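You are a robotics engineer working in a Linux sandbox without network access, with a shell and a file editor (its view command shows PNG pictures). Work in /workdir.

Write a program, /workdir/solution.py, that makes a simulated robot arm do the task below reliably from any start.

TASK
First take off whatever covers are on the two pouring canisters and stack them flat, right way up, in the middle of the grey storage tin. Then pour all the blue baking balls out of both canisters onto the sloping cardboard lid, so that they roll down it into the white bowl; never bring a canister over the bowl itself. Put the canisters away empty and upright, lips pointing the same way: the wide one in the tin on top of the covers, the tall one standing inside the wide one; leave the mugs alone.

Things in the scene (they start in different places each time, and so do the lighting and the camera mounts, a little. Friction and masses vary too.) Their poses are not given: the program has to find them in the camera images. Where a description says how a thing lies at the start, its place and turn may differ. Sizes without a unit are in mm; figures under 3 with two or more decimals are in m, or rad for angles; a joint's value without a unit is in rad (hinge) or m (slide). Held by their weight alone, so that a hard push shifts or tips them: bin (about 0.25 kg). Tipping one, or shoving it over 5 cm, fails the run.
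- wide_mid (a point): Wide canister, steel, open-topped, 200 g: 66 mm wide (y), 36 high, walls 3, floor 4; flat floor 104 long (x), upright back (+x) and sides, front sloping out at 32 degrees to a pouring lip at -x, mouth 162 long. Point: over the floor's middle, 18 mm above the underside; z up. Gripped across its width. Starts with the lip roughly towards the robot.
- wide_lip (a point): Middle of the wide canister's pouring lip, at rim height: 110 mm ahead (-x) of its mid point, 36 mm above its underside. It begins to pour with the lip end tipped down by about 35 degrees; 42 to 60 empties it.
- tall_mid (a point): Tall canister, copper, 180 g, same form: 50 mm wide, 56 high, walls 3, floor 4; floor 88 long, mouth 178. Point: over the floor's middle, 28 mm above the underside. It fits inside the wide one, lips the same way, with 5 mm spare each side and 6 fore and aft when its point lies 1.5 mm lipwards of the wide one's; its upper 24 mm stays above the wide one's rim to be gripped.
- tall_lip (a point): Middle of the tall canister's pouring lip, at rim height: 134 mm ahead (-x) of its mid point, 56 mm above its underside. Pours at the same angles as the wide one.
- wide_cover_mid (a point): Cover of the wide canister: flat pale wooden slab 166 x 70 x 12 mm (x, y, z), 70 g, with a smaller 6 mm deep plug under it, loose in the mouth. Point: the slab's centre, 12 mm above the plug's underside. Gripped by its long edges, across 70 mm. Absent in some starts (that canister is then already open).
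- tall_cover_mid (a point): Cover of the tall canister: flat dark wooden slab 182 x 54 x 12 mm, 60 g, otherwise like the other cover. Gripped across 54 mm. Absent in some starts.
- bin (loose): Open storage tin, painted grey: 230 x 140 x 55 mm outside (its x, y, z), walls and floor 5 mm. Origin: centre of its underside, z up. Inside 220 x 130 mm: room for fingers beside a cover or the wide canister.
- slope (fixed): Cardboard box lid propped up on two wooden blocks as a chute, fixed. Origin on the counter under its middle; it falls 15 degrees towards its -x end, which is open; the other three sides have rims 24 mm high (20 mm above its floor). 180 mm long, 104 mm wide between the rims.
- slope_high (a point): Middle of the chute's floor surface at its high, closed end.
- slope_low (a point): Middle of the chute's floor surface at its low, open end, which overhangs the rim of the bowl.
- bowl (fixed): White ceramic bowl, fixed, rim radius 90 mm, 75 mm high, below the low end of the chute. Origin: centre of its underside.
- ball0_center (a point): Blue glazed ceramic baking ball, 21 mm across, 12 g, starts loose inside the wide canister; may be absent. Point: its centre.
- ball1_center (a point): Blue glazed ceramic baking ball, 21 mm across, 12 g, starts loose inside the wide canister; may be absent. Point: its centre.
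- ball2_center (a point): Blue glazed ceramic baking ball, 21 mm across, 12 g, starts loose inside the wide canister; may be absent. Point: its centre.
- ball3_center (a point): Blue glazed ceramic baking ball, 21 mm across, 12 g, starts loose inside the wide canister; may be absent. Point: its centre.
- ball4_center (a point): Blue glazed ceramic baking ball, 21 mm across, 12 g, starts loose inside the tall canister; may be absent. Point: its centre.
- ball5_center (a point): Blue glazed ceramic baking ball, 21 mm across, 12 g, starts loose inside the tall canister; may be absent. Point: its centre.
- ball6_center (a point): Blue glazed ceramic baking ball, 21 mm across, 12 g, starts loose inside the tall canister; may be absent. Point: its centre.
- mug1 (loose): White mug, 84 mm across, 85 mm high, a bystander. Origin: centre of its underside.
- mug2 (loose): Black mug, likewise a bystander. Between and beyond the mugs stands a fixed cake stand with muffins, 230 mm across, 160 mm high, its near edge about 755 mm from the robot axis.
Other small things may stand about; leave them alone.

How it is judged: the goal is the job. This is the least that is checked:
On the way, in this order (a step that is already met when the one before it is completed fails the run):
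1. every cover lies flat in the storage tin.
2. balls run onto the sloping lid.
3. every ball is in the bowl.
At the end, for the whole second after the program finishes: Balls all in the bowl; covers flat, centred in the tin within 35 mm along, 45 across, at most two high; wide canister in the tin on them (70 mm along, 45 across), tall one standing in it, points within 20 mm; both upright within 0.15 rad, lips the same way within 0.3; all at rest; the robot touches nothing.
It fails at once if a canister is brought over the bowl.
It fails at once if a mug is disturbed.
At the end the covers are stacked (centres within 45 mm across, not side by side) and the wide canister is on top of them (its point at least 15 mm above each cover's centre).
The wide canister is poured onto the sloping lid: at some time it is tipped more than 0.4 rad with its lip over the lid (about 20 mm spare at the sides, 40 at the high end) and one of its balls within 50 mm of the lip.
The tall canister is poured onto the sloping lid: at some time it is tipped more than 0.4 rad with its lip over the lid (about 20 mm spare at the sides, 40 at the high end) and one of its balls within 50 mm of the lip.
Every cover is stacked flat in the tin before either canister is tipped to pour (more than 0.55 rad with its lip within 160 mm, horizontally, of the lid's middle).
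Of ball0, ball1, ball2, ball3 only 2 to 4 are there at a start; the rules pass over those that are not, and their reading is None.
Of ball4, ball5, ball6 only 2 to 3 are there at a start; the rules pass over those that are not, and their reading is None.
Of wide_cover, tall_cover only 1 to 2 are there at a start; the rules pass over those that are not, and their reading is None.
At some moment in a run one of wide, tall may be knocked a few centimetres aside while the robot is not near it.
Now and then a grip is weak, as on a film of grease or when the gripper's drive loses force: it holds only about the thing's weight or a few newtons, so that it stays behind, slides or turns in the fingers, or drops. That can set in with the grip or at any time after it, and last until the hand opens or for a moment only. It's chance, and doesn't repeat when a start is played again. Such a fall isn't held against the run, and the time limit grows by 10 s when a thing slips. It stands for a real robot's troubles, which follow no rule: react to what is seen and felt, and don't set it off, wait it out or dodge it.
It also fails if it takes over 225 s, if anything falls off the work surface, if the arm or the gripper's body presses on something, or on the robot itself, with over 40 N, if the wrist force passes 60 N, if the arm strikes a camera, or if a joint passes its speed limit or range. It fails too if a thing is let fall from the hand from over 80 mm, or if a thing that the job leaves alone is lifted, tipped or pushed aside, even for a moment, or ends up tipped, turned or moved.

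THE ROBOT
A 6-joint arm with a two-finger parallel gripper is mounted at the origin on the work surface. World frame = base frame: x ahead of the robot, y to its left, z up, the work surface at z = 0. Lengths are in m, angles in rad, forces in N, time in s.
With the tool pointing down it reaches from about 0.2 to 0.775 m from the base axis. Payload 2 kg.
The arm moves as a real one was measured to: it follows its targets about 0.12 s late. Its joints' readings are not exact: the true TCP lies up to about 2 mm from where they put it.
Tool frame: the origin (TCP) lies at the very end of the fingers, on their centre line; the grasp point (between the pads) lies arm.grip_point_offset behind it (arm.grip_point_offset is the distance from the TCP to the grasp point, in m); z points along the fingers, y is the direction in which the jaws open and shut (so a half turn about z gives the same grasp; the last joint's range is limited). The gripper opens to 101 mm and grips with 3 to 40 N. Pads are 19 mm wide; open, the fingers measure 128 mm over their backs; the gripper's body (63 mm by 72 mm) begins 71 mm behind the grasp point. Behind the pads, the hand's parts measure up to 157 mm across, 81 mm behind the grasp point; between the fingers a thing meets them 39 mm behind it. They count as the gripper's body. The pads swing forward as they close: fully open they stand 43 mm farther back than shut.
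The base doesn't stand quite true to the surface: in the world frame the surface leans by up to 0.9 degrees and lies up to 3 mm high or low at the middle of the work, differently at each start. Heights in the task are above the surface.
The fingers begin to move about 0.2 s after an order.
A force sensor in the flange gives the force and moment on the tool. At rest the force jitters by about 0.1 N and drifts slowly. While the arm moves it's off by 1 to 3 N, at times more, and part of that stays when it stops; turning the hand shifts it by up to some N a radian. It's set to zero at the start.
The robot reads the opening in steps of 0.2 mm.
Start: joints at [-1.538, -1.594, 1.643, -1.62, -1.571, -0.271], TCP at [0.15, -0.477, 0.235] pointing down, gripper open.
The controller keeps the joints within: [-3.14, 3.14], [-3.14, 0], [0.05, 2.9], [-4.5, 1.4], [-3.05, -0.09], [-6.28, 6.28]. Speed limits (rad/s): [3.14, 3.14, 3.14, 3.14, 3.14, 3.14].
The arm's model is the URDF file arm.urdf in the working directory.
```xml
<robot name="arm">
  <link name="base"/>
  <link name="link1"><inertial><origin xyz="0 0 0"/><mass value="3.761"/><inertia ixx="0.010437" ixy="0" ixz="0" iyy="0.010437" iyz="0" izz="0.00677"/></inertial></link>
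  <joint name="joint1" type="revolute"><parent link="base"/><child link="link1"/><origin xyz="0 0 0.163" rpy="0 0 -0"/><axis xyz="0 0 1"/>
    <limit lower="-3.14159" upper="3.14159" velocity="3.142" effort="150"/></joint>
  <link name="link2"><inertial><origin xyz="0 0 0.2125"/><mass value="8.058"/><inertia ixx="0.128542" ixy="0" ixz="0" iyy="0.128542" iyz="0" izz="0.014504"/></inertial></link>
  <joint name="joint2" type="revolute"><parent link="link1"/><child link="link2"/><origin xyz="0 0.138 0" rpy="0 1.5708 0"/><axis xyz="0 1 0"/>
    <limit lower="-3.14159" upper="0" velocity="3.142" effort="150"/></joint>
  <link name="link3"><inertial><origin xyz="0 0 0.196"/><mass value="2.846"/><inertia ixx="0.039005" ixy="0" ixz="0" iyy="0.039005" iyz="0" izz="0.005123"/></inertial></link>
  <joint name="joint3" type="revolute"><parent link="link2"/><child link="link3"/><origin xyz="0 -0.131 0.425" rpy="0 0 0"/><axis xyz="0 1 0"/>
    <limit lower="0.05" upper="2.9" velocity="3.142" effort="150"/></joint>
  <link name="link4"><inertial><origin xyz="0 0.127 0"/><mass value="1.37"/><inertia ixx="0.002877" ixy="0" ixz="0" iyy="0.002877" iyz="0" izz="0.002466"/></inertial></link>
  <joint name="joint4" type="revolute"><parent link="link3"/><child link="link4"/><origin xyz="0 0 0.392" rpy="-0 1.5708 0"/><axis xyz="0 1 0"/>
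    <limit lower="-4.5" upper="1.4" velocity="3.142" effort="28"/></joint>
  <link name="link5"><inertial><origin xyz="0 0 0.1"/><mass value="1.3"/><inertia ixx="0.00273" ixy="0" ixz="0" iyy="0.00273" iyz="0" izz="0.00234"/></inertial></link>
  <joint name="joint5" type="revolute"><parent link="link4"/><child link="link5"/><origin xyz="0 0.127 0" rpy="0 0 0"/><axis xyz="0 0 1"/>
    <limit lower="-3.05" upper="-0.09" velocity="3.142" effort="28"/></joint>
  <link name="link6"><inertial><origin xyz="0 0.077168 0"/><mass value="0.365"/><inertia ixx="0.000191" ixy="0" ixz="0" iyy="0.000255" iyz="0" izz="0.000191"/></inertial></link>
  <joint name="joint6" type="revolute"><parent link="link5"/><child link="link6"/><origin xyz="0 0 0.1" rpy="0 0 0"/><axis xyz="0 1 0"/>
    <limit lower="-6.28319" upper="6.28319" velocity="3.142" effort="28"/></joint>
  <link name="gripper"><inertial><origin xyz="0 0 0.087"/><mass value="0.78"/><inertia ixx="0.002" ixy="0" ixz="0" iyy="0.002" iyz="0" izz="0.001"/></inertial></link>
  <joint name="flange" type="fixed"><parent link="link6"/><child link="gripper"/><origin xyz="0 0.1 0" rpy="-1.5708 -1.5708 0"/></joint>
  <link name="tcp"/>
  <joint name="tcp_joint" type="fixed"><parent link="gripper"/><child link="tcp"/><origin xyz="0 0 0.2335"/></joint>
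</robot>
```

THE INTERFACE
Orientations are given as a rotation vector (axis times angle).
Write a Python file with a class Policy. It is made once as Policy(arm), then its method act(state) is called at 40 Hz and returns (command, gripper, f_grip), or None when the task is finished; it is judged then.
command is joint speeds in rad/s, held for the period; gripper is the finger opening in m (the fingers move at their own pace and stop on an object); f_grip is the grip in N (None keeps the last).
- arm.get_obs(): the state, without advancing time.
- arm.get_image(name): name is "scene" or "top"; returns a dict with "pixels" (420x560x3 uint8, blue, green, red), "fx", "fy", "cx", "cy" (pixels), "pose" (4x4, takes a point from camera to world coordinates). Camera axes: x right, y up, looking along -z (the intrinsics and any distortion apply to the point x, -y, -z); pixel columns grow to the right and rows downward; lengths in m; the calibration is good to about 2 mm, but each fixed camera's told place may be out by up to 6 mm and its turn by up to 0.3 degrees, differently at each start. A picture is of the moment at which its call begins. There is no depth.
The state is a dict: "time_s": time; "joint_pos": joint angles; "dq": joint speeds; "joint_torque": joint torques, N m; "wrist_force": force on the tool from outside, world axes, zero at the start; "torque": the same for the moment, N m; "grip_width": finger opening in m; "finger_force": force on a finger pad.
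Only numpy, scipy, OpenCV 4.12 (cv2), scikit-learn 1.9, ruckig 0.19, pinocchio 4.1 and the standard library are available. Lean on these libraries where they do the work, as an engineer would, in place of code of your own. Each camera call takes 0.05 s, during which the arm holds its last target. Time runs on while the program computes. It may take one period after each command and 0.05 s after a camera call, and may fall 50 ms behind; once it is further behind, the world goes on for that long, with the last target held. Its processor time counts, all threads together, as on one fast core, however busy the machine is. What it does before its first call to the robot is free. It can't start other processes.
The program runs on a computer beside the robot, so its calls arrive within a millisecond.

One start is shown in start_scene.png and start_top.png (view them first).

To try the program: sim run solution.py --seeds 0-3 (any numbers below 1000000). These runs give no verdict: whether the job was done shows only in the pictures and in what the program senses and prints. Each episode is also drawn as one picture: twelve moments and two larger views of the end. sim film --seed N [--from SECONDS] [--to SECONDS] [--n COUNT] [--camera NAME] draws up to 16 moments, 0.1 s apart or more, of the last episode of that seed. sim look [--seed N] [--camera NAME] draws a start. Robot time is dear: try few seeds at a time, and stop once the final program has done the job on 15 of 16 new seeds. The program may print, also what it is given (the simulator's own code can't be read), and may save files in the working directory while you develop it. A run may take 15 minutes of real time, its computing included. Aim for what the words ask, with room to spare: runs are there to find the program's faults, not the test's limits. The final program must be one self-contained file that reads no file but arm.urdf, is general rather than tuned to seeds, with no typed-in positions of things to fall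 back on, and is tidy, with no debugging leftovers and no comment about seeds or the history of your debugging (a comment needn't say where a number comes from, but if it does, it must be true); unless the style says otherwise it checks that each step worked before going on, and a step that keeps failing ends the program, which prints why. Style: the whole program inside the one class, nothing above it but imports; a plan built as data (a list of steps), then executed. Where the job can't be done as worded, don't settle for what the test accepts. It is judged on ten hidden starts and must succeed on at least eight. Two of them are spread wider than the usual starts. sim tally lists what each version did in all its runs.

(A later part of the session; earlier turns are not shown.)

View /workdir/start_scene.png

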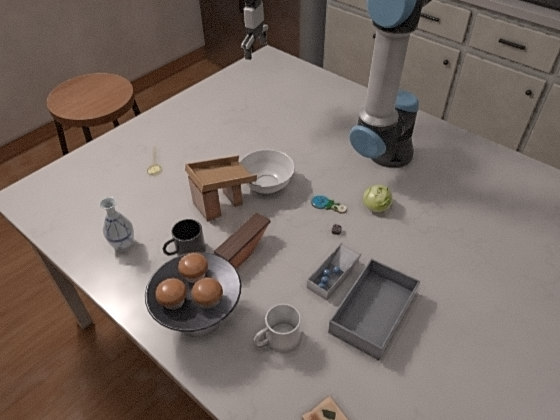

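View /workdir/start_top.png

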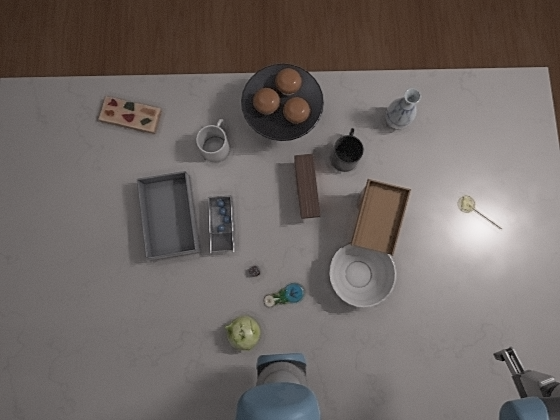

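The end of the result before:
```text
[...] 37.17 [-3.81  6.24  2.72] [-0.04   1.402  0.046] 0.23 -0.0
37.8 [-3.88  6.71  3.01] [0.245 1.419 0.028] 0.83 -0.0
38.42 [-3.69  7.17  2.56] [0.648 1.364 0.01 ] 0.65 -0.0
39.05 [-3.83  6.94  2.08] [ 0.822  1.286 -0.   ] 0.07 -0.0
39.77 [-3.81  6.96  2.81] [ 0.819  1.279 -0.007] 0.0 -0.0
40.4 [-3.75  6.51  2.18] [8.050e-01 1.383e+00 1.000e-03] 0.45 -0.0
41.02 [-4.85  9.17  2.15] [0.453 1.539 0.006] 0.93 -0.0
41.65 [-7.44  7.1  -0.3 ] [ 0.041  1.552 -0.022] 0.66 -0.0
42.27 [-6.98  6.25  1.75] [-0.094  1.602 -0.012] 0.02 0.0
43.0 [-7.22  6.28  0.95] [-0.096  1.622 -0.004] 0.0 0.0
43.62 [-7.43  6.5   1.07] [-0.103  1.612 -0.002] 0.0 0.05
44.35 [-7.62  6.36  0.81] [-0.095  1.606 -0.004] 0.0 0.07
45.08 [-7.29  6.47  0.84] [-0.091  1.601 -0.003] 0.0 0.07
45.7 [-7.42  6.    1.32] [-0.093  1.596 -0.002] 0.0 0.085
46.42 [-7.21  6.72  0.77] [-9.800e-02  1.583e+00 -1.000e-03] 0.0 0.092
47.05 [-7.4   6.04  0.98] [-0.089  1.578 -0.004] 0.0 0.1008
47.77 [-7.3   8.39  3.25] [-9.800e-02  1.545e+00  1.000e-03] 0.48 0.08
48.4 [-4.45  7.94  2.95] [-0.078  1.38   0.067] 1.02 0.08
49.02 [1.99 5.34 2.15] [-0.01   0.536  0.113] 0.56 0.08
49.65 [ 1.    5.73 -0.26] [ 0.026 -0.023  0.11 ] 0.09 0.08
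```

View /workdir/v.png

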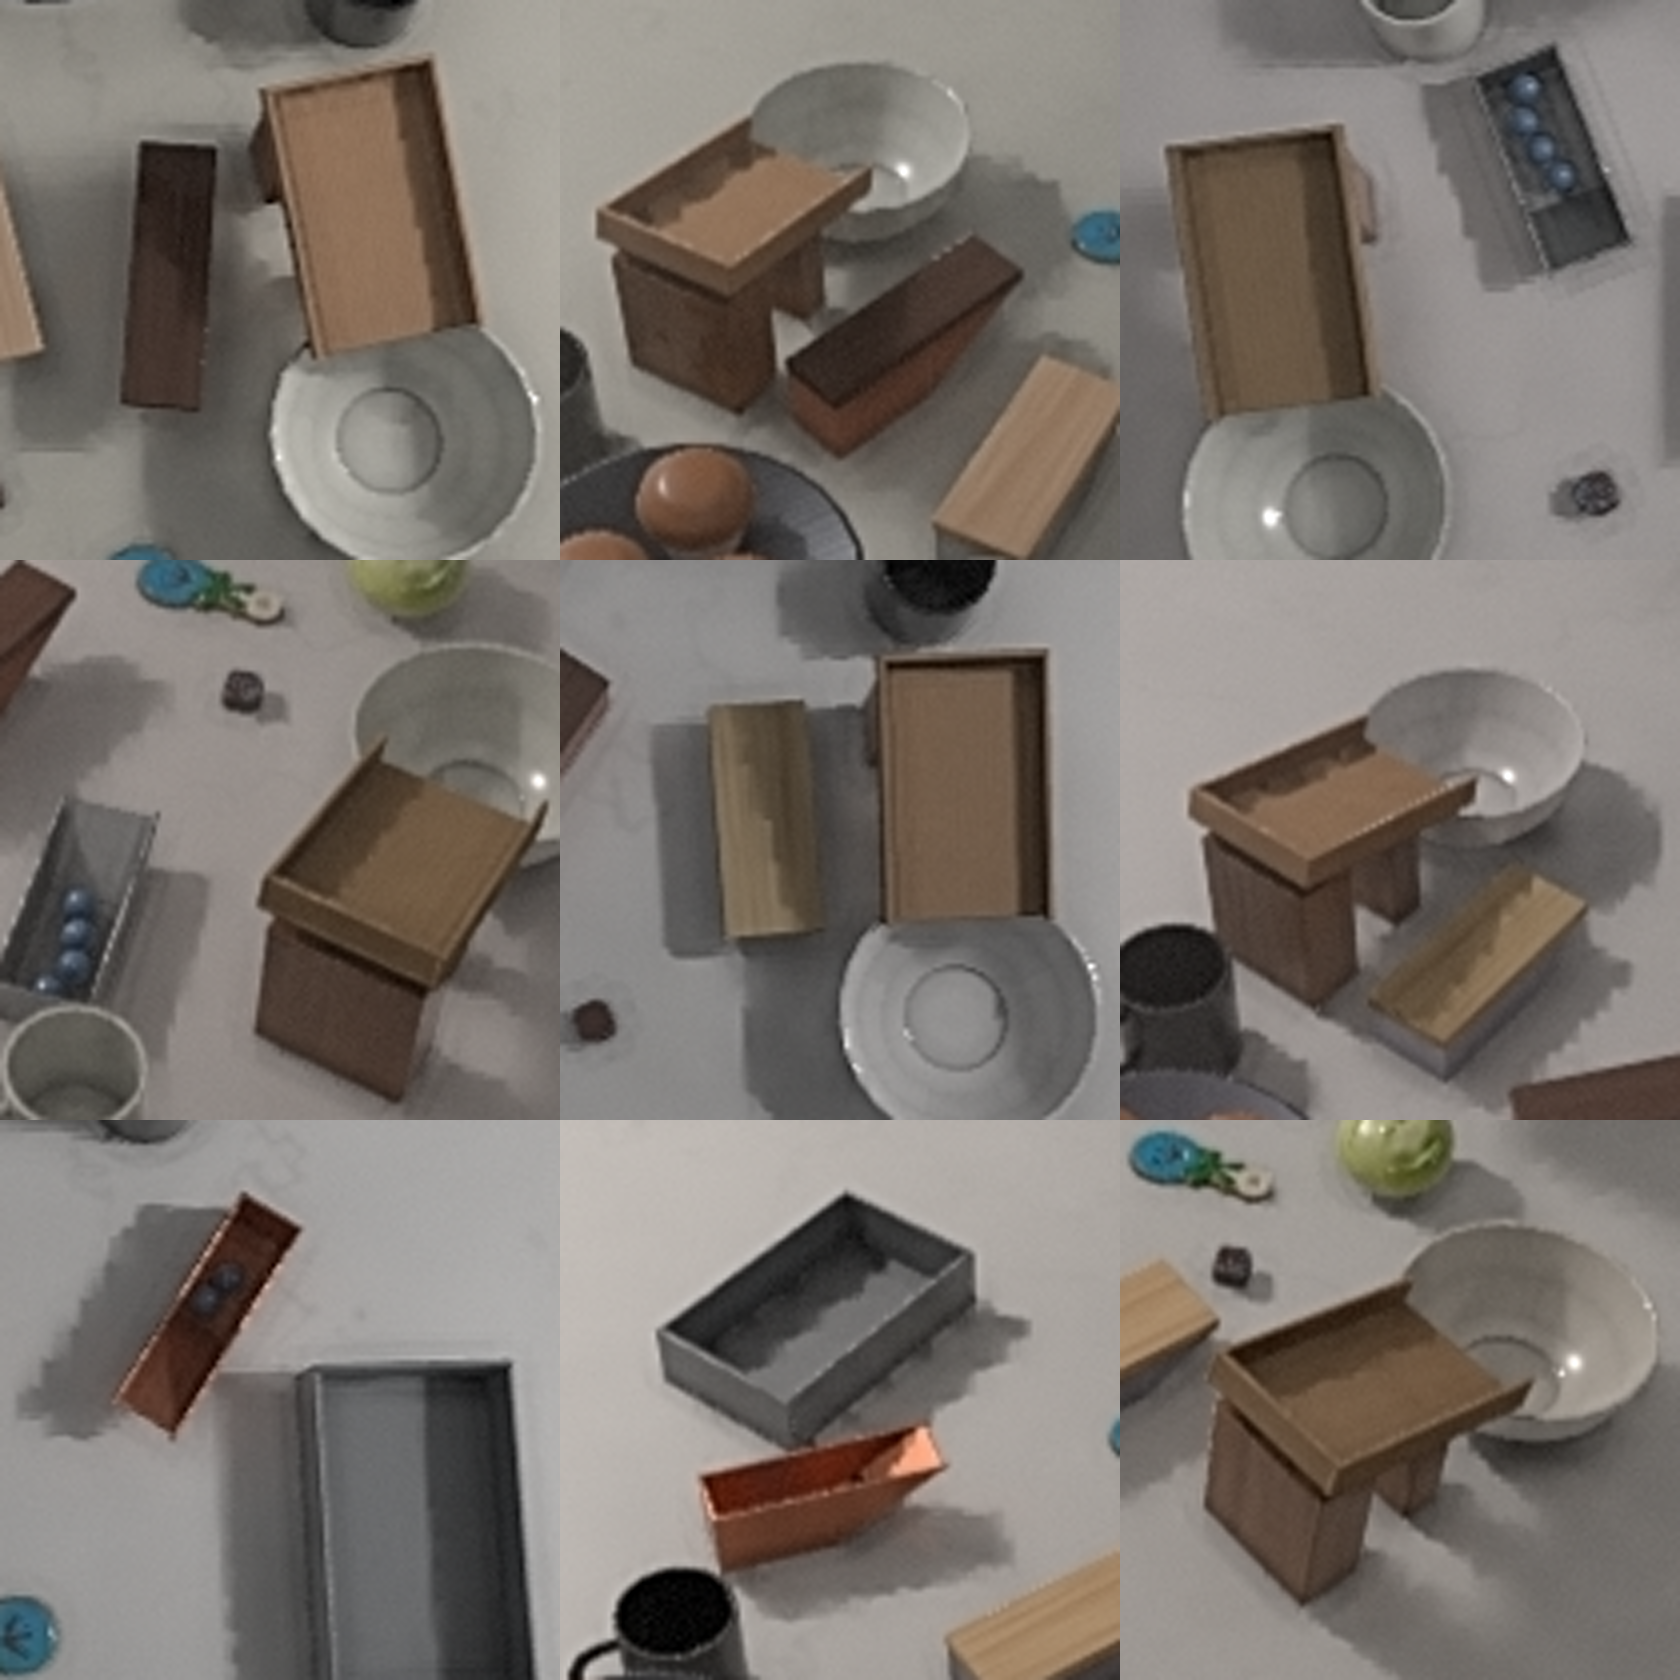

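```bash
cd /workdir; cat > vis.py <<'E'
from types import SimpleNamespace
import cv2
import numpy as np
from scipy.spatial.transform import Rotation

class Policy:
    CHUTE_FALL = np.radians(15)
    def __init__(self):
        self.rng=np.random.default_rng(0)
        self.shapes=self.make_shapes()
    @staticmethod
    def pose(xyz=(0, 0, 0), yaw=0.0, tip=0.0, roll=0.0):
        pose = np.eye(4)
        pose[:3, :3] = Rotation.from_euler("ZYX", [yaw, -tip, roll]).as_matrix()
        pose[:3, 3] = xyz
        return pose
    @staticmethod
    def apply(pose, points):
        return np.asarray(points) @ pose[:3, :3].T + pose[:3, 3]
    @staticmethod
    def yaw(pose):
        return np.arctan2(pose[1, 0], pose[0, 0])

    @staticmethod
    def prism(profile, width, omit=()):
        """Edge model of a convex (x, z) profile, listed anticlockwise, drawn out along y."""
        ring = np.array([(x, 0, z) for x, z in profile]) / 1000
        side = np.array([0, 1.0, 0])
        half = side * width / 2000
        runs = np.roll(ring, -1, axis=0) - ring
        normals = np.cross(side, runs) / np.linalg.norm(runs, axis=1)[:, None]
        edges = []
        for i, corner in enumerate(ring):
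            if i not in omit:
                edges.append((corner - half, corner + half, normals[i - 1], normals[i]))
            for s in (-1, 1):
                edges.append((corner + s * half, corner + runs[i] + s * half, normals[i], s * side))
        rows = []
        for a, b, left, right in edges:
            length = np.linalg.norm(b - a)
            count = max(1, round(length / 0.007))
            rows += [(a + (b - a) * (k + 0.5) / count, (b - a) / length, left, right) for k in range(count)]
        return SimpleNamespace(edges=np.float32(rows), corners=np.vstack([ring - half, ring + half]))

    def make_shapes(self):
        def box(length, width, low, high, omit=()):
            x = length / 2
            return self.prism([(-x, low), (x, low), (x, high), (-x, high)], width, omit)
        shapes = dict(
            wide=self.prism([(-52, 0), (52, 0), (52, 36), (-110, 36)], 65),
            tall=self.prism([(-44, 0), (44, 0), (44, 56), (-134, 56)], 50),
            wide_cover=box(166, 70, 6, 18), tall_cover=box(182, 54, 6, 18),
            tin=box(230, 140, 0, 55), chute=box(182, 112, -4, 20, omit=[3]))
        inner=box(220,130,5,55).edges
        shapes['tin'].edges=np.vstack([shapes['tin'].edges,inner[inner[:,0,2]>.0549]])
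        e=shapes['chute'].edges; e[e[:,0,0]<-.0909,2]=(0,0,1)
        return shapes

    @staticmethod
    def edge_field(features):
        gx = cv2.Scharr(features, cv2.CV_32F, 1, 0, scale=1 / 32)
        gy = cv2.Scharr(features, cv2.CV_32F, 0, 1, scale=1 / 32)
        ones=np.ones((1,3),np.float32)
        xx, yy, xy = (cv2.transform(a,ones) for a in (gx * gx, gy * gy, gx * gy))
        size = np.sqrt(xx + yy) + 1e-6
        scale = size * np.sqrt(cv2.GaussianBlur(xx + yy, (0, 0), 2.0)*2 + 0.05 ** 2)
        return cv2.merge([(xx - yy) / scale, 2 * xy / scale])

    def make_view(self, shots):
        shot = shots[0]
        pixels = np.mean([s["pixels"] for s in shots], axis=0, dtype=np.float32)
        view = SimpleNamespace(pose=shot["pose"], lens=np.array([[shot["fx"], 0, -shot["cx"]], [0, -shot["fy"], -shot["cy"]], [0, 0, -1]]))
        logs = np.log(pixels + 12)
        logs -= np.median(logs[140:320:4, 140:440:4].reshape(-1, 3), axis=0)
        b, g, r = cv2.split(logs)
        view.features = cv2.GaussianBlur(cv2.merge([(b + g + r) / 3, 2*(r - g), 2*(g - b)]),(0,0),0.6)
        view.edges = self.edge_field(view.features)
        fine=np.dstack([view.edges,np.ones_like(b)])
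        view.fields=[cv2.GaussianBlur(fine,(0,0),2.0),fine]
        view.pixels=pixels
        return view

    @staticmethod
    def projection(view):
        return view.lens @ np.linalg.inv(view.pose)[:3]

    def project(self, view, points):
        p = self.apply(self.projection(view), points)
        return p[..., :2] / p[..., 2:]

    def match(self, shape, poses, views, level=1):
        """Mean edge response along the visible edges of a shape, for each of many poses."""
        edges = shape.edges[::2-level]
        point, along, left, right = (np.ascontiguousarray(edges[:, i].T) for i in range(4))
        total, count = 0.0, 0.15 * len(edges)
        for view in views:
            matrix = np.float32(self.projection(view) @ poses)
            eye = np.float32(np.einsum("nij,ni->nj", poses[:, :3, :3], view.pose[:3, 3] - poses[:, :3, 3]))
            facing = np.maximum(eye @ left - (point * left).sum(0), eye @ right - (point * right).sum(0))
            weight = np.clip(facing * 5, 0, 1)
            p = matrix[:, :, :3] @ point + matrix[:, :, 3:]
            d = matrix[:, :, :3] @ along
            u, v = p[:, 0] / p[:, 2], p[:, 1] / p[:, 2]
            du, dv = d[:, 0] - u * d[:, 2], d[:, 1] - v * d[:, 2]
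            square = du * du + dv * dv + 1e-6
            weight *= np.sqrt(square) / np.float32(view.lens[0, 0])
            seen = cv2.remap(view.fields[level], u, v, cv2.INTER_CUBIC if level else cv2.INTER_LINEAR)
            response = (seen[..., 0] * (dv * dv - du * du) - 2 * seen[..., 1] * du * dv) / square
            total = total + (weight * response).sum(1)
            count = count + (weight * seen[..., 2]).sum(1)
        return total / count

    def maximise(self, merit, spread, rounds=10, size=120):
        """Cross-entropy search, first on blurred edges and then on sharp ones."""
        spread = np.asarray(spread, float)
        best = np.zeros(len(spread))
        steps = self.rng.normal(size=(3*size, len(spread))) * spread
        for turn in range(rounds):
            trials = np.vstack([best, best + steps])
            values = merit(trials, int(turn >= rounds // 3))
            elite = trials[np.argsort(-values)[:size // 8]]
            best = elite[0]
            mix = self.rng.normal(size=(size, len(elite))) / np.sqrt(len(elite))
            steps = mix @ (elite - best) + self.rng.normal(size=(size, len(spread))) * spread * 0.25*0.7**turn
        return best, values.max()

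    @staticmethod
    def offsets(steps):
        poses = np.tile(np.eye(4), (len(steps), 1, 1))
        poses[:, :3, :3] = Rotation.from_rotvec(steps[:, 3:]).as_matrix()
        poses[:, :3, 3] = steps[:, :3]
        return poses

    def fit(self, name, guess, views, spread, frame=None, **kw):
        if frame is None:
            frame = self.pose(guess[:3, 3],self.yaw(guess))
        local = np.linalg.inv(frame) @ guess
        def merit(steps, level):
            prior = 0.002 * ((steps / np.maximum(spread, 1e-9)) ** 2).sum(1)
            return self.match(self.shapes[name], frame @ self.offsets(steps) @ local, views, level) - prior
        step, score = self.maximise(merit, spread, **kw)
        return frame @ self.offsets(step[None])[0] @ local, score

    @staticmethod
    def tint(name, features):
        light, red, yellow = np.moveaxis(features, -1, 0)
        warm = np.clip((red + yellow - 0.25) / 0.25, 0, 1)
        return 1-warm if name in ('tin','wide') else warm

    def candidates(self, name, view, base, count=4):
        cell, x0, y0, size = 0.004, 0.1, -0.64, (200, 320)
        corners = self.apply(base,self.shapes[name].corners[[2, 3, 7, 6]])
        middle = corners.mean(0)
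        grid = np.array([[cell, 0, x0], [0, cell, y0], [0, 0, middle[2]], [0, 0, 1]])
        flat = cv2.warpPerspective(view.features, self.projection(view) @ grid, size, flags=cv2.INTER_LINEAR | cv2.WARP_INVERSE_MAP,borderMode=cv2.BORDER_REPLICATE)
        layers = [*cv2.split(self.edge_field(flat)), self.tint(name, flat)]
        yaws = np.radians(np.arange(-90, 90, 4))
        maps = []
        for yaw in yaws:
            quad = np.int32(16*(self.apply(self.pose(yaw=yaw), corners - middle)[:, :2] / cell + 36))
            kernels = np.zeros((3, 73, 73), np.float32)
            total=0
            for i in range(4):
                line=cv2.line(np.zeros((73,73),np.uint8), quad[i], quad[(i + 1) % 4], 255, 1, cv2.LINE_AA, 4)
                angle=2*yaw+np.pi*(i+1)
                kernels[0]+=line*np.cos(angle); kernels[1]+=line*np.sin(angle); total+=line.sum()
            kernels[:2]/=total
            cv2.fillConvexPoly(kernels[2], quad, 1.0, shift=4)
            kernels[2] *= 0.4 / kernels[2].sum()
            maps.append(sum(cv2.filter2D(a, -1, k) for a, k in zip(layers, kernels)))
        maps=np.array(maps)
        best = maps.max(0)
        found = []
        for _ in range(count):
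            col, row = cv2.minMaxLoc(best)[3]
            found.append(self.pose((x0 + col * cell, y0 + row * cell, 0), yaws[maps[:, row, col].argmax()]) @ self.pose((-middle[0], -middle[1], 0))@base)
            cv2.circle(best, (col, row), 4, -1.0, -1)
        return found
    def colour(self,name,pose,view):
        c=self.shapes[name].corners[[2,3,7,6]]; m=c.mean(0)
        a,b=np.meshgrid(np.linspace(-.42,.42,15),np.linspace(-.35,.35,5))
        uv=np.float32(self.project(view,self.apply(pose,m+a[...,None]*(c[0]-c[1])+b[...,None]*(c[2]-c[1]))))
        return cv2.remap(view.features,uv,None,cv2.INTER_LINEAR).reshape(-1,3)
E
cat > t1.py <<'E'
from vis import *
import pickle,time
cv2.setNumThreads(1)
P=Policy(); out=[]; R={}
for s in range(24):
    d=pickle.load(open(f'data/{s}.pkl','rb')); t=time.process_time(); V=[P.make_view(d[k]) for k in('top','scene')]
    im=cv2.resize(V[0].pixels.astype(np.uint8),None,fx=1,fy=1)
    for n,base,col in (('chute',P.pose((0,0,.115),0,P.CHUTE_FALL),(0,0,255)),('tin',P.pose(),(0,255,0)),('wide_cover',P.pose((0,0,.03)),(0,255,255)),('tall_cover',P.pose((0,0,.05)),(255,0,255)),('wide',P.pose(),(255,0,0)),('tall',P.pose(),(255,255,0))):
        r=[P.fit(n,c,V,[.003,.003,.008 if n=='chute' else .004,0,0,.03]) for c in P.candidates(n,V[0],base)]
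        r=sorted([(T,sc*P.tint(n,P.colour(n,T,V[0])).mean()) for T,sc in r],key=lambda a:-a[1]); T,sc=r[0]
        R.setdefault(n,[]).append(f"{s} {(T[:3,3]*1000).round()} {np.degrees(P.yaw(T)):.0f} sc {[round(float(a[1]),2) for a in r]} col {np.median(P.colour(n,T,V[0]),0).round(2)}")
        cv2.polylines(im,[np.int32(P.project(V[0],P.apply(T,P.shapes[n].corners[[2,3,7,6]]))*16)],True,col,1,cv2.LINE_AA,4)
    out.append(im[100:360,80:500]); t=time.process_time()-t
print(t)
for n in R: print(n); print('\n'.join(R[n]))
cv2.imwrite('v.png',np.vstack([np.hstack(out[i*4:i*4+4]) for i in range(6)]))
E
OMP_NUM_THREADS=1 python3 t1.py
```

View /workdir/v.png

```text
4.68702571
chute
0 [ 586. -179.  122.] 11 sc [0.6, 0.57, 0.33, 0.23] col [-0.18  0.37  0.32]
1 [495. 293. 104.] -1 sc [0.55, 0.49, 0.48, 0.48] col [-0.23  0.36  0.39]
2 [ 402. -410.   99.] -34 sc [0.52, 0.45, 0.44, 0.34] col [-0.26  0.27  0.35]
3 [517. 252. 108.] -12 sc [0.63, 0.61, 0.54, 0.13] col [-0.49  0.29  0.36]
4 [ 528. -340.  117.] -7 sc [0.59, 0.55, 0.42, 0.18] col [-0.33  0.32  0.29]
5 [525. 368. 118.] -2 sc [0.6, 0.54, 0.53, 0.52] col [-0.14  0.26  0.43]
6 [ 601. -213.  108.] 11 sc [0.54, 0.46, 0.45, 0.2] col [-0.35  0.23  0.31]
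7 [535. 283. 116.] 9 sc [0.63, 0.59, 0.52, 0.36] col [-0.41  0.29  0.4 ]
8 [ 546. -250.  107.] 9 sc [0.67, 0.64, 0.55, 0.19] col [-0.37  0.3   0.35]
9 [451. 381. 118.] 29 sc [0.57, 0.53, 0.43, 0.12] col [-0.32  0.34  0.36]
10 [ 522. -375.  103.] -0 sc [0.66, 0.56, 0.48, 0.22] col [-0.23  0.35  0.32]
11 [ 450. -355.  111.] -13 sc [0.53, 0.5, 0.23, 0.09] col [-0.19  0.31  0.38]
12 [511. 224. 110.] -26 sc [0.63, 0.58, 0.54, 0.53] col [-0.39  0.32  0.38]
13 [503. 280. 122.] -18 sc [0.6, 0.59, 0.51, 0.43] col [-0.3   0.33  0.31]
14 [427. 379. 107.] 24 sc [0.58, 0.5, 0.5, 0.09] col [-0.24  0.3   0.39]
15 [ 475. -291.  102.] -3 sc [0.52, 0.51, 0.46, 0.3] col [-0.24  0.27  0.28]
16 [471. 345.  99.] 10 sc [0.56, 0.47, 0.46, 0.37] col [-0.28  0.33  0.43]
17 [ 494. -350.  107.] -7 sc [0.43, 0.37, 0.36, 0.2] col [-0.29  0.22  0.31]
18 [490. 283. 112.] 1 sc [0.63, 0.56, 0.56, 0.29] col [-0.46  0.34  0.36]
19 [520. 334. 123.] 2 sc [0.59, 0.54, 0.43, 0.4] col [-0.43  0.23  0.29]
20 [456. 330. 107.] 15 sc [0.66, 0.63, 0.6, 0.32] col [-0.43  0.28  0.39]
21 [ 562. -163.  121.] 6 sc [0.61, 0.61, 0.51, 0.32] col [-0.25  0.26  0.29]
22 [423. 376. 111.] 22 sc [0.51, 0.49, 0.47, 0.33] col [-0.42  0.32  0.37]
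23 [ 563. -175.  106.] 4 sc [0.61, 0.59, 0.53, 0.45] col [-0.33  0.35  0.38]
tin
0 [581. 406.   9.] -17 sc [0.51, 0.46, 0.45, 0.43] col [-0.49 -0.1  -0.12]
1 [ 438. -329.   -6.] 15 sc [0.5, 0.43, 0.39, 0.29] col [-0.23 -0.09 -0.1 ]
2 [422. 203.  -2.] -14 sc [0.59, 0.55, 0.23, 0.19] col [-0.56 -0.17 -0.08]
3 [ 426. -313.  -11.] 2 sc [0.68, 0.54, 0.54, 0.35] col [-0.28 -0.07 -0.04]
4 [451. 406.   4.] -14 sc [0.61, 0.55, 0.45, 0.44] col [-0.48 -0.08 -0.13]
5 [ 461. -336.   -1.] -8 sc [0.57, 0.57, 0.38, 0.38] col [-0.22 -0.09 -0.11]
6 [469. 412.  -3.] -4 sc [0.62, 0.56, 0.26, 0.09] col [-0.57 -0.1  -0.08]
7 [ 480. -314.   -4.] -9 sc [0.65, 0.61, 0.37, 0.33] col [-0.27 -0.07 -0.07]
8 [552. 436.  -8.] 10 sc [0.64, 0.52, 0.52, 0.19] col [-0.69 -0.1  -0.09]
9 [ 556. -325.   -2.] 10 sc [0.57, 0.44, 0.4, 0.36] col [-0.32 -0.07 -0.13]
10 [582. 249.  -2.] -12 sc [0.6, 0.49, 0.44, 0.16] col [-0.48 -0.05 -0.07]
11 [431. 358.  -7.] -16 sc [0.6, 0.54, 0.51, 0.16] col [-0.67 -0.16 -0.06]
12 [ 418. -229.   -3.] -11 sc [0.59, 0.53, 0.42, 0.35] col [-0.29 -0.06 -0.06]
13 [ 483. -172.    2.] -8 sc [0.66, 0.63, 0.56, 0.4] col [-0.27 -0.07 -0.07]
14 [ 480. -385.   -7.] 13 sc [0.71, 0.48, 0.38, 0.31] col [-0.14 -0.1  -0.  ]
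15 [525. 354.  -3.] -16 sc [0.65, 0.6, 0.6, 0.57] col [-0.37 -0.13 -0.07]
16 [ 607. -364.   -6.] -5 sc [0.54, 0.5, 0.43, 0.35] col [-0.2  -0.04 -0.07]
17 [550. 193. -12.] -5 sc [0.49, 0.34, 0.23, 0.16] col [-0.28 -0.14 -0.06]
18 [ 494. -386.   -6.] -15 sc [0.66, 0.51, 0.43, 0.31] col [-0.24 -0.08 -0.07]
19 [ 535. -302.    7.] -15 sc [0.65, 0.6, 0.38, 0.36] col [-0.32 -0.13 -0.06]
20 [ 501. -364.    0.] 0 sc [0.67, 0.59, 0.57, 0.33] col [-0.27 -0.06 -0.06]
21 [492. 392.  10.] -14 sc [0.61, 0.59, 0.53, 0.17] col [-0.48 -0.09 -0.08]
22 [ 454. -289.   -5.] 5 sc [0.56, 0.36, 0.35, 0.25] col [-0.29 -0.13 -0.05]
23 [610. 305.  -2.] -14 sc [0.52, 0.5, 0.34, 0.23] col [-0.47 -0.06 -0.06]
wide_cover
0 [581.  86.  35.] 14 sc [0.57, 0.54, 0.2, 0.17] col [-0.09  0.27  0.23]
1 [ 608. -149.   28.] -14 sc [0.6, 0.55, 0.52, 0.18] col [-0.11  0.23  0.38]
2 [ 524. -218.   26.] 12 sc [0.51, 0.27, 0.27, 0.2] col [0.01 0.21 0.33]
3 [555.  57.  22.] -17 sc [0.69, 0.65, 0.61, 0.25] col [-0.11  0.26  0.37]
4 [ 629. -149.   32.] 20 sc [0.71, 0.65, 0.19, 0.16] col [-0.14  0.29  0.29]
5 [603.  92.  31.] 3 sc [0.66, 0.34, 0.32, 0.32] col [-0.11  0.18  0.34]
6 [649.   8.  26.] -17 sc [0.72, 0.65, 0.39, 0.2] col [-0.06  0.23  0.28]
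7 [874. 434.  25.] 76 sc [0.4, 0.32, 0.28, 0.27] col [-0.24  0.35  0.23]
8 [645. 124.  24.] -13 sc [0.68, 0.22, 0.19, 0.17] col [-0.12  0.24  0.3 ]
9 [458. 382.  24.] 30 sc [0.37, 0.37, 0.26, 0.18] col [-0.3   0.34  0.36]
10 [523. -54.  22.] -19 sc [0.7, 0.64, 0.61, 0.16] col [-0.07  0.31  0.33]
11 [597. -12.  27.] 15 sc [0.64, 0.62, 0.18, 0.14] col [-0.11  0.28  0.37]
12 [578.  43.  30.] -4 sc [0.72, 0.64, 0.31, 0.23] col [-0.16  0.23  0.35]
13 [522. 295.  29.] -14 sc [0.32, 0.3, 0.29, 0.16] col [-0.29  0.33  0.31]
14 [525.  95.  26.] -11 sc [0.67, 0.62, 0.4, 0.2] col [-0.13  0.25  0.4 ]
15 [560.   4.  22.] -3 sc [0.56, 0.23, 0.22, 0.16] col [-0.09  0.19  0.27]
16 [ 517. -208.   36.] 14 sc [0.36, 0.35, 0.3, 0.16] col [-0.77  0.43  0.21]
17 [552. -20.  33.] -8 sc [0.53, 0.25, 0.21, 0.14] col [-0.04  0.19  0.29]
18 [521.  31.  24.] 15 sc [0.64, 0.61, 0.31, 0.3] col [-0.17  0.23  0.38]
19 [521. 341.  26.] 5 sc [0.34, 0.31, 0.29, 0.28] col [-0.42  0.22  0.29]
20 [457. 323.  33.] 18 sc [0.31, 0.31, 0.28, 0.27] col [-0.43  0.28  0.38]
21 [612. 151.  38.] -6 sc [0.7, 0.64, 0.16, 0.15] col [-0.22  0.23  0.28]
22 [872. 427.  24.] 76 sc [0.44, 0.32, 0.28, 0.28] col [-0.22  0.35  0.26]
23 [554. -48.  20.] 6 sc [0.55, 0.41, 0.22, 0.22] col [-0.43  0.23  0.4 ]
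tall_cover
0 [555. -53.  58.] -5 sc [0.64, 0.57, 0.55, 0.22] col [-1.01  0.36  0.13]
1 [589.  56.  41.] 15 sc [0.27, 0.24, 0.22, 0.17] col [-0.75  0.24  0.12]
2 [542.  44.  40.] -7 sc [0.45, 0.27, 0.25, 0.23] col [-0.74  0.3   0.12]
3 [ 576. -165.   44.] -31 sc [0.4, 0.37, 0.35, 0.16] col [-1.04  0.76  0.38]
4 [534. 191.  53.] 29 sc [0.6, 0.55, 0.48, 0.28] col [-0.75  0.34  0.09]
5 [ 635. -125.   48.] 17 sc [0.63, 0.57, 0.28, 0.2] col [-0.65  0.31  0.19]
6 [492. 207.  46.] 34 sc [0.36, 0.27, 0.23, 0.21] col [-0.73  0.46  0.14]
7 [540. -70.  46.] 2 sc [0.75, 0.69, 0.65, 0.32] col [-0.66  0.39  0.17]
8 [531. -62.  44.] 13 sc [0.71, 0.66, 0.25, 0.24] col [-0.77  0.37  0.16]
9 [502. 130.  46.] -3 sc [0.76, 0.74, 0.66, 0.38] col [-0.84  0.42  0.16]
10 [517. -45.  35.] -19 sc [0.43, 0.32, 0.27, 0.23] col [-0.09  0.31  0.35]
11 [521. 155.  47.] 18 sc [0.46, 0.42, 0.33, 0.25] col [-1.02  0.73  0.3 ]
12 [ 635. -111.   53.] 3 sc [0.46, 0.39, 0.25, 0.23] col [-0.67  0.25  0.16]
13 [619. -18.  55.] 6 sc [0.56, 0.52, 0.5, 0.36] col [-0.55  0.33  0.11]
14 [536. -96.  45.] -21 sc [0.65, 0.6, 0.58, 0.21] col [-0.61  0.27  0.18]
15 [ 482. -276.   52.] -6 sc [0.29, 0.24, 0.23, 0.21] col [-0.27  0.27  0.29]
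16 [ 527. -211.   41.] 15 sc [0.63, 0.58, 0.46, 0.25] col [-0.77  0.43  0.22]
17 [ 532. -140.   34.] -23 sc [0.31, 0.23, 0.22, 0.21] col [-0.71  0.39  0.16]
18 [639. 155.  46.] -3 sc [0.74, 0.68, 0.67, 0.21] col [-0.69  0.34  0.16]
19 [528. 351.  42.] 5 sc [0.34, 0.29, 0.26, 0.12] col [-0.41  0.23  0.3 ]
20 [465. 312.  61.] 18 sc [0.38, 0.28, 0.23, 0.17] col [-0.45  0.28  0.39]
21 [580. -15.  60.] -13 sc [0.37, 0.28, 0.22, 0.21] col [-0.71  0.25  0.12]
22 [480. 168.  42.] -10 sc [0.53, 0.49, 0.41, 0.27] col [-0.67  0.31  0.14]
23 [582. 135.  47.] -33 sc [0.74, 0.68, 0.68, 0.22] col [-0.75  0.34  0.16]
wide
0 [589. 157.   8.] 14 sc [0.4, 0.36, 0.33, 0.32] col [-0.29 -0.03 -0.01]
1 [ 365. -377.    8.] -74 sc [0.36, 0.26, 0.22, 0.19] col [-0.66 -0.08 -0.1 ]
2 [433. 226.  -4.] -14 sc [0.41, 0.38, 0.34, 0.27] col [-0.32 -0.17 -0.08]
3 [ 487. -350.    3.] 2 sc [0.49, 0.46, 0.43, 0.42] col [-0.83 -0.07 -0.05]
4 [446. 381. -11.] -16 sc [0.37, 0.37, 0.32, 0.31] col [-0.65 -0.08 -0.13]
5 [ 512. -337.  -10.] -7 sc [0.39, 0.36, 0.35, 0.27] col [-0.08 -0.09 -0.11]
6 [477. 438.  -6.] -5 sc [0.34, 0.32, 0.3, 0.29] col [-0.41 -0.1  -0.09]
7 [668. 123.   2.] 22 sc [0.38, 0.37, 0.31, 0.24] col [-0.65 -0.08 -0.05]
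8 [557. 402.  13.] 9 sc [0.42, 0.4, 0.37, 0.35] col [-0.73 -0.09 -0.08]
9 [587. -50.  -8.] -5 sc [0.62, 0.37, 0.36, 0.35] col [-0.55 -0.07 -0.08]
10 [576. 212.  10.] -13 sc [0.3, 0.3, 0.28, 0.23] col [-0.55 -0.05 -0.06]
11 [492. 370.  -6.] -16 sc [0.4, 0.34, 0.3, 0.3] col [-0.44 -0.17 -0.06]
12 [ 459. -202.   -1.] -11 sc [0.32, 0.3, 0.28, 0.24] col [-0.08 -0.06 -0.06]
13 [584. 106.  -1.] 8 sc [0.52, 0.35, 0.3, 0.28] col [-0.43 -0.08 -0.04]
14 [600. -57.  -6.] -21 sc [0.3, 0.29, 0.26, 0.2] col [-0.3 -0.   0. ]
15 [154.  -3.   2.] -87 sc [0.31, 0.28, 0.27, 0.22] col [-0.42 -0.07 -0.03]
16 [548. 226.  -9.] 18 sc [0.41, 0.39, 0.29, 0.26] col [-0.51 -0.09 -0.  ]
17 [587. 219. -13.] -4 sc [0.43, 0.42, 0.37, 0.37] col [-0.21 -0.15 -0.06]
18 [ 542. -440.    8.] -15 sc [0.43, 0.4, 0.37, 0.36] col [-0.81 -0.09 -0.07]
19 [ 650. -122.    7.] -5 sc [0.63, 0.35, 0.32, 0.31] col [-0.64 -0.08 -0.05]
20 [533.  39.  -3.] 1 sc [0.69, 0.39, 0.34, 0.32] col [-0.61 -0.05 -0.09]
21 [539. 406.  -8.] -14 sc [0.42, 0.38, 0.35, 0.34] col [-0.39 -0.1  -0.08]
22 [600. -35. -10.] -3 sc [0.53, 0.43, 0.31, 0.25] col [-0.36 -0.06 -0.07]
23 [651. 296.   3.] -13 sc [0.28, 0.24, 0.23, 0.19] col [-0.41 -0.05 -0.06]
tall
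0 [600. -57.  19.] -5 sc [0.56, 0.5, 0.32, 0.17] col [-0.96  0.36  0.13]
1 [649.  72.  22.] 15 sc [0.23, 0.22, 0.22, 0.2] col [-0.75  0.24  0.12]
2 [584.  39.   0.] -7 sc [0.4, 0.17, 0.17, 0.17] col [-0.73  0.3   0.12]
3 [ 610. -188.   -7.] -31 sc [0.56, 0.51, 0.27, 0.24] col [-1.01  0.77  0.36]
4 [575. 214.   6.] 29 sc [0.54, 0.49, 0.4, 0.2] col [-0.75  0.34  0.09]
5 [ 680. -115.    9.] 16 sc [0.6, 0.54, 0.34, 0.27] col [-0.66  0.32  0.19]
6 [526. 228.  -4.] 35 sc [0.51, 0.4, 0.36, 0.25] col [-0.72  0.5   0.17]
7 [584. -70.   6.] 2 sc [0.63, 0.63, 0.42, 0.18] col [-0.66  0.38  0.17]
8 [578. -54.   8.] 12 sc [0.65, 0.37, 0.24, 0.21] col [-0.77  0.38  0.16]
9 [546. 128.   7.] -3 sc [0.66, 0.66, 0.54, 0.24] col [-0.84  0.43  0.16]
10 [565. -60. -13.] -22 sc [0.38, 0.3, 0.2, 0.19] col [-0.08  0.31  0.34]
11 [564. 165.   3.] 17 sc [0.54, 0.51, 0.22, 0.21] col [-1.06  0.78  0.31]
12 [616.  32.  -7.] -4 sc [0.49, 0.41, 0.33, 0.19] col [-0.15  0.23  0.35]
13 [663. -14.  13.] 6 sc [0.48, 0.46, 0.28, 0.17] col [-0.55  0.33  0.11]
14 [ 579. -112.    6.] -21 sc [0.58, 0.5, 0.28, 0.17] col [-0.61  0.27  0.18]
15 [678.  97.  -7.] -12 sc [0.39, 0.34, 0.21, 0.19] col [-0.66  0.41  0.12]
16 [ 566. -196.   -5.] 15 sc [0.5, 0.47, 0.42, 0.18] col [-0.77  0.43  0.22]
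17 [ 581. -163.    2.] -24 sc [0.41, 0.39, 0.34, 0.18] col [-0.74  0.41  0.16]
18 [682. 153.   7.] -3 sc [0.65, 0.6, 0.54, 0.2] col [-0.68  0.34  0.16]
19 [572. 355.  -6.] 6 sc [0.25, 0.24, 0.17, 0.13] col [-0.41  0.23  0.3 ]
20 [507. 327.   3.] 18 sc [0.24, 0.19, 0.18, 0.14] col [-0.52  0.28  0.39]
21 [651. 156.   3.] -6 sc [0.42, 0.33, 0.18, 0.17] col [-0.2   0.22  0.28]
22 [522. 159.   2.] -10 sc [0.47, 0.41, 0.37, 0.3] col [-0.67  0.31  0.14]
23 [619. 111.   7.] -33 sc [0.61, 0.51, 0.36, 0.18] col [-0.75  0.34  0.16]
```

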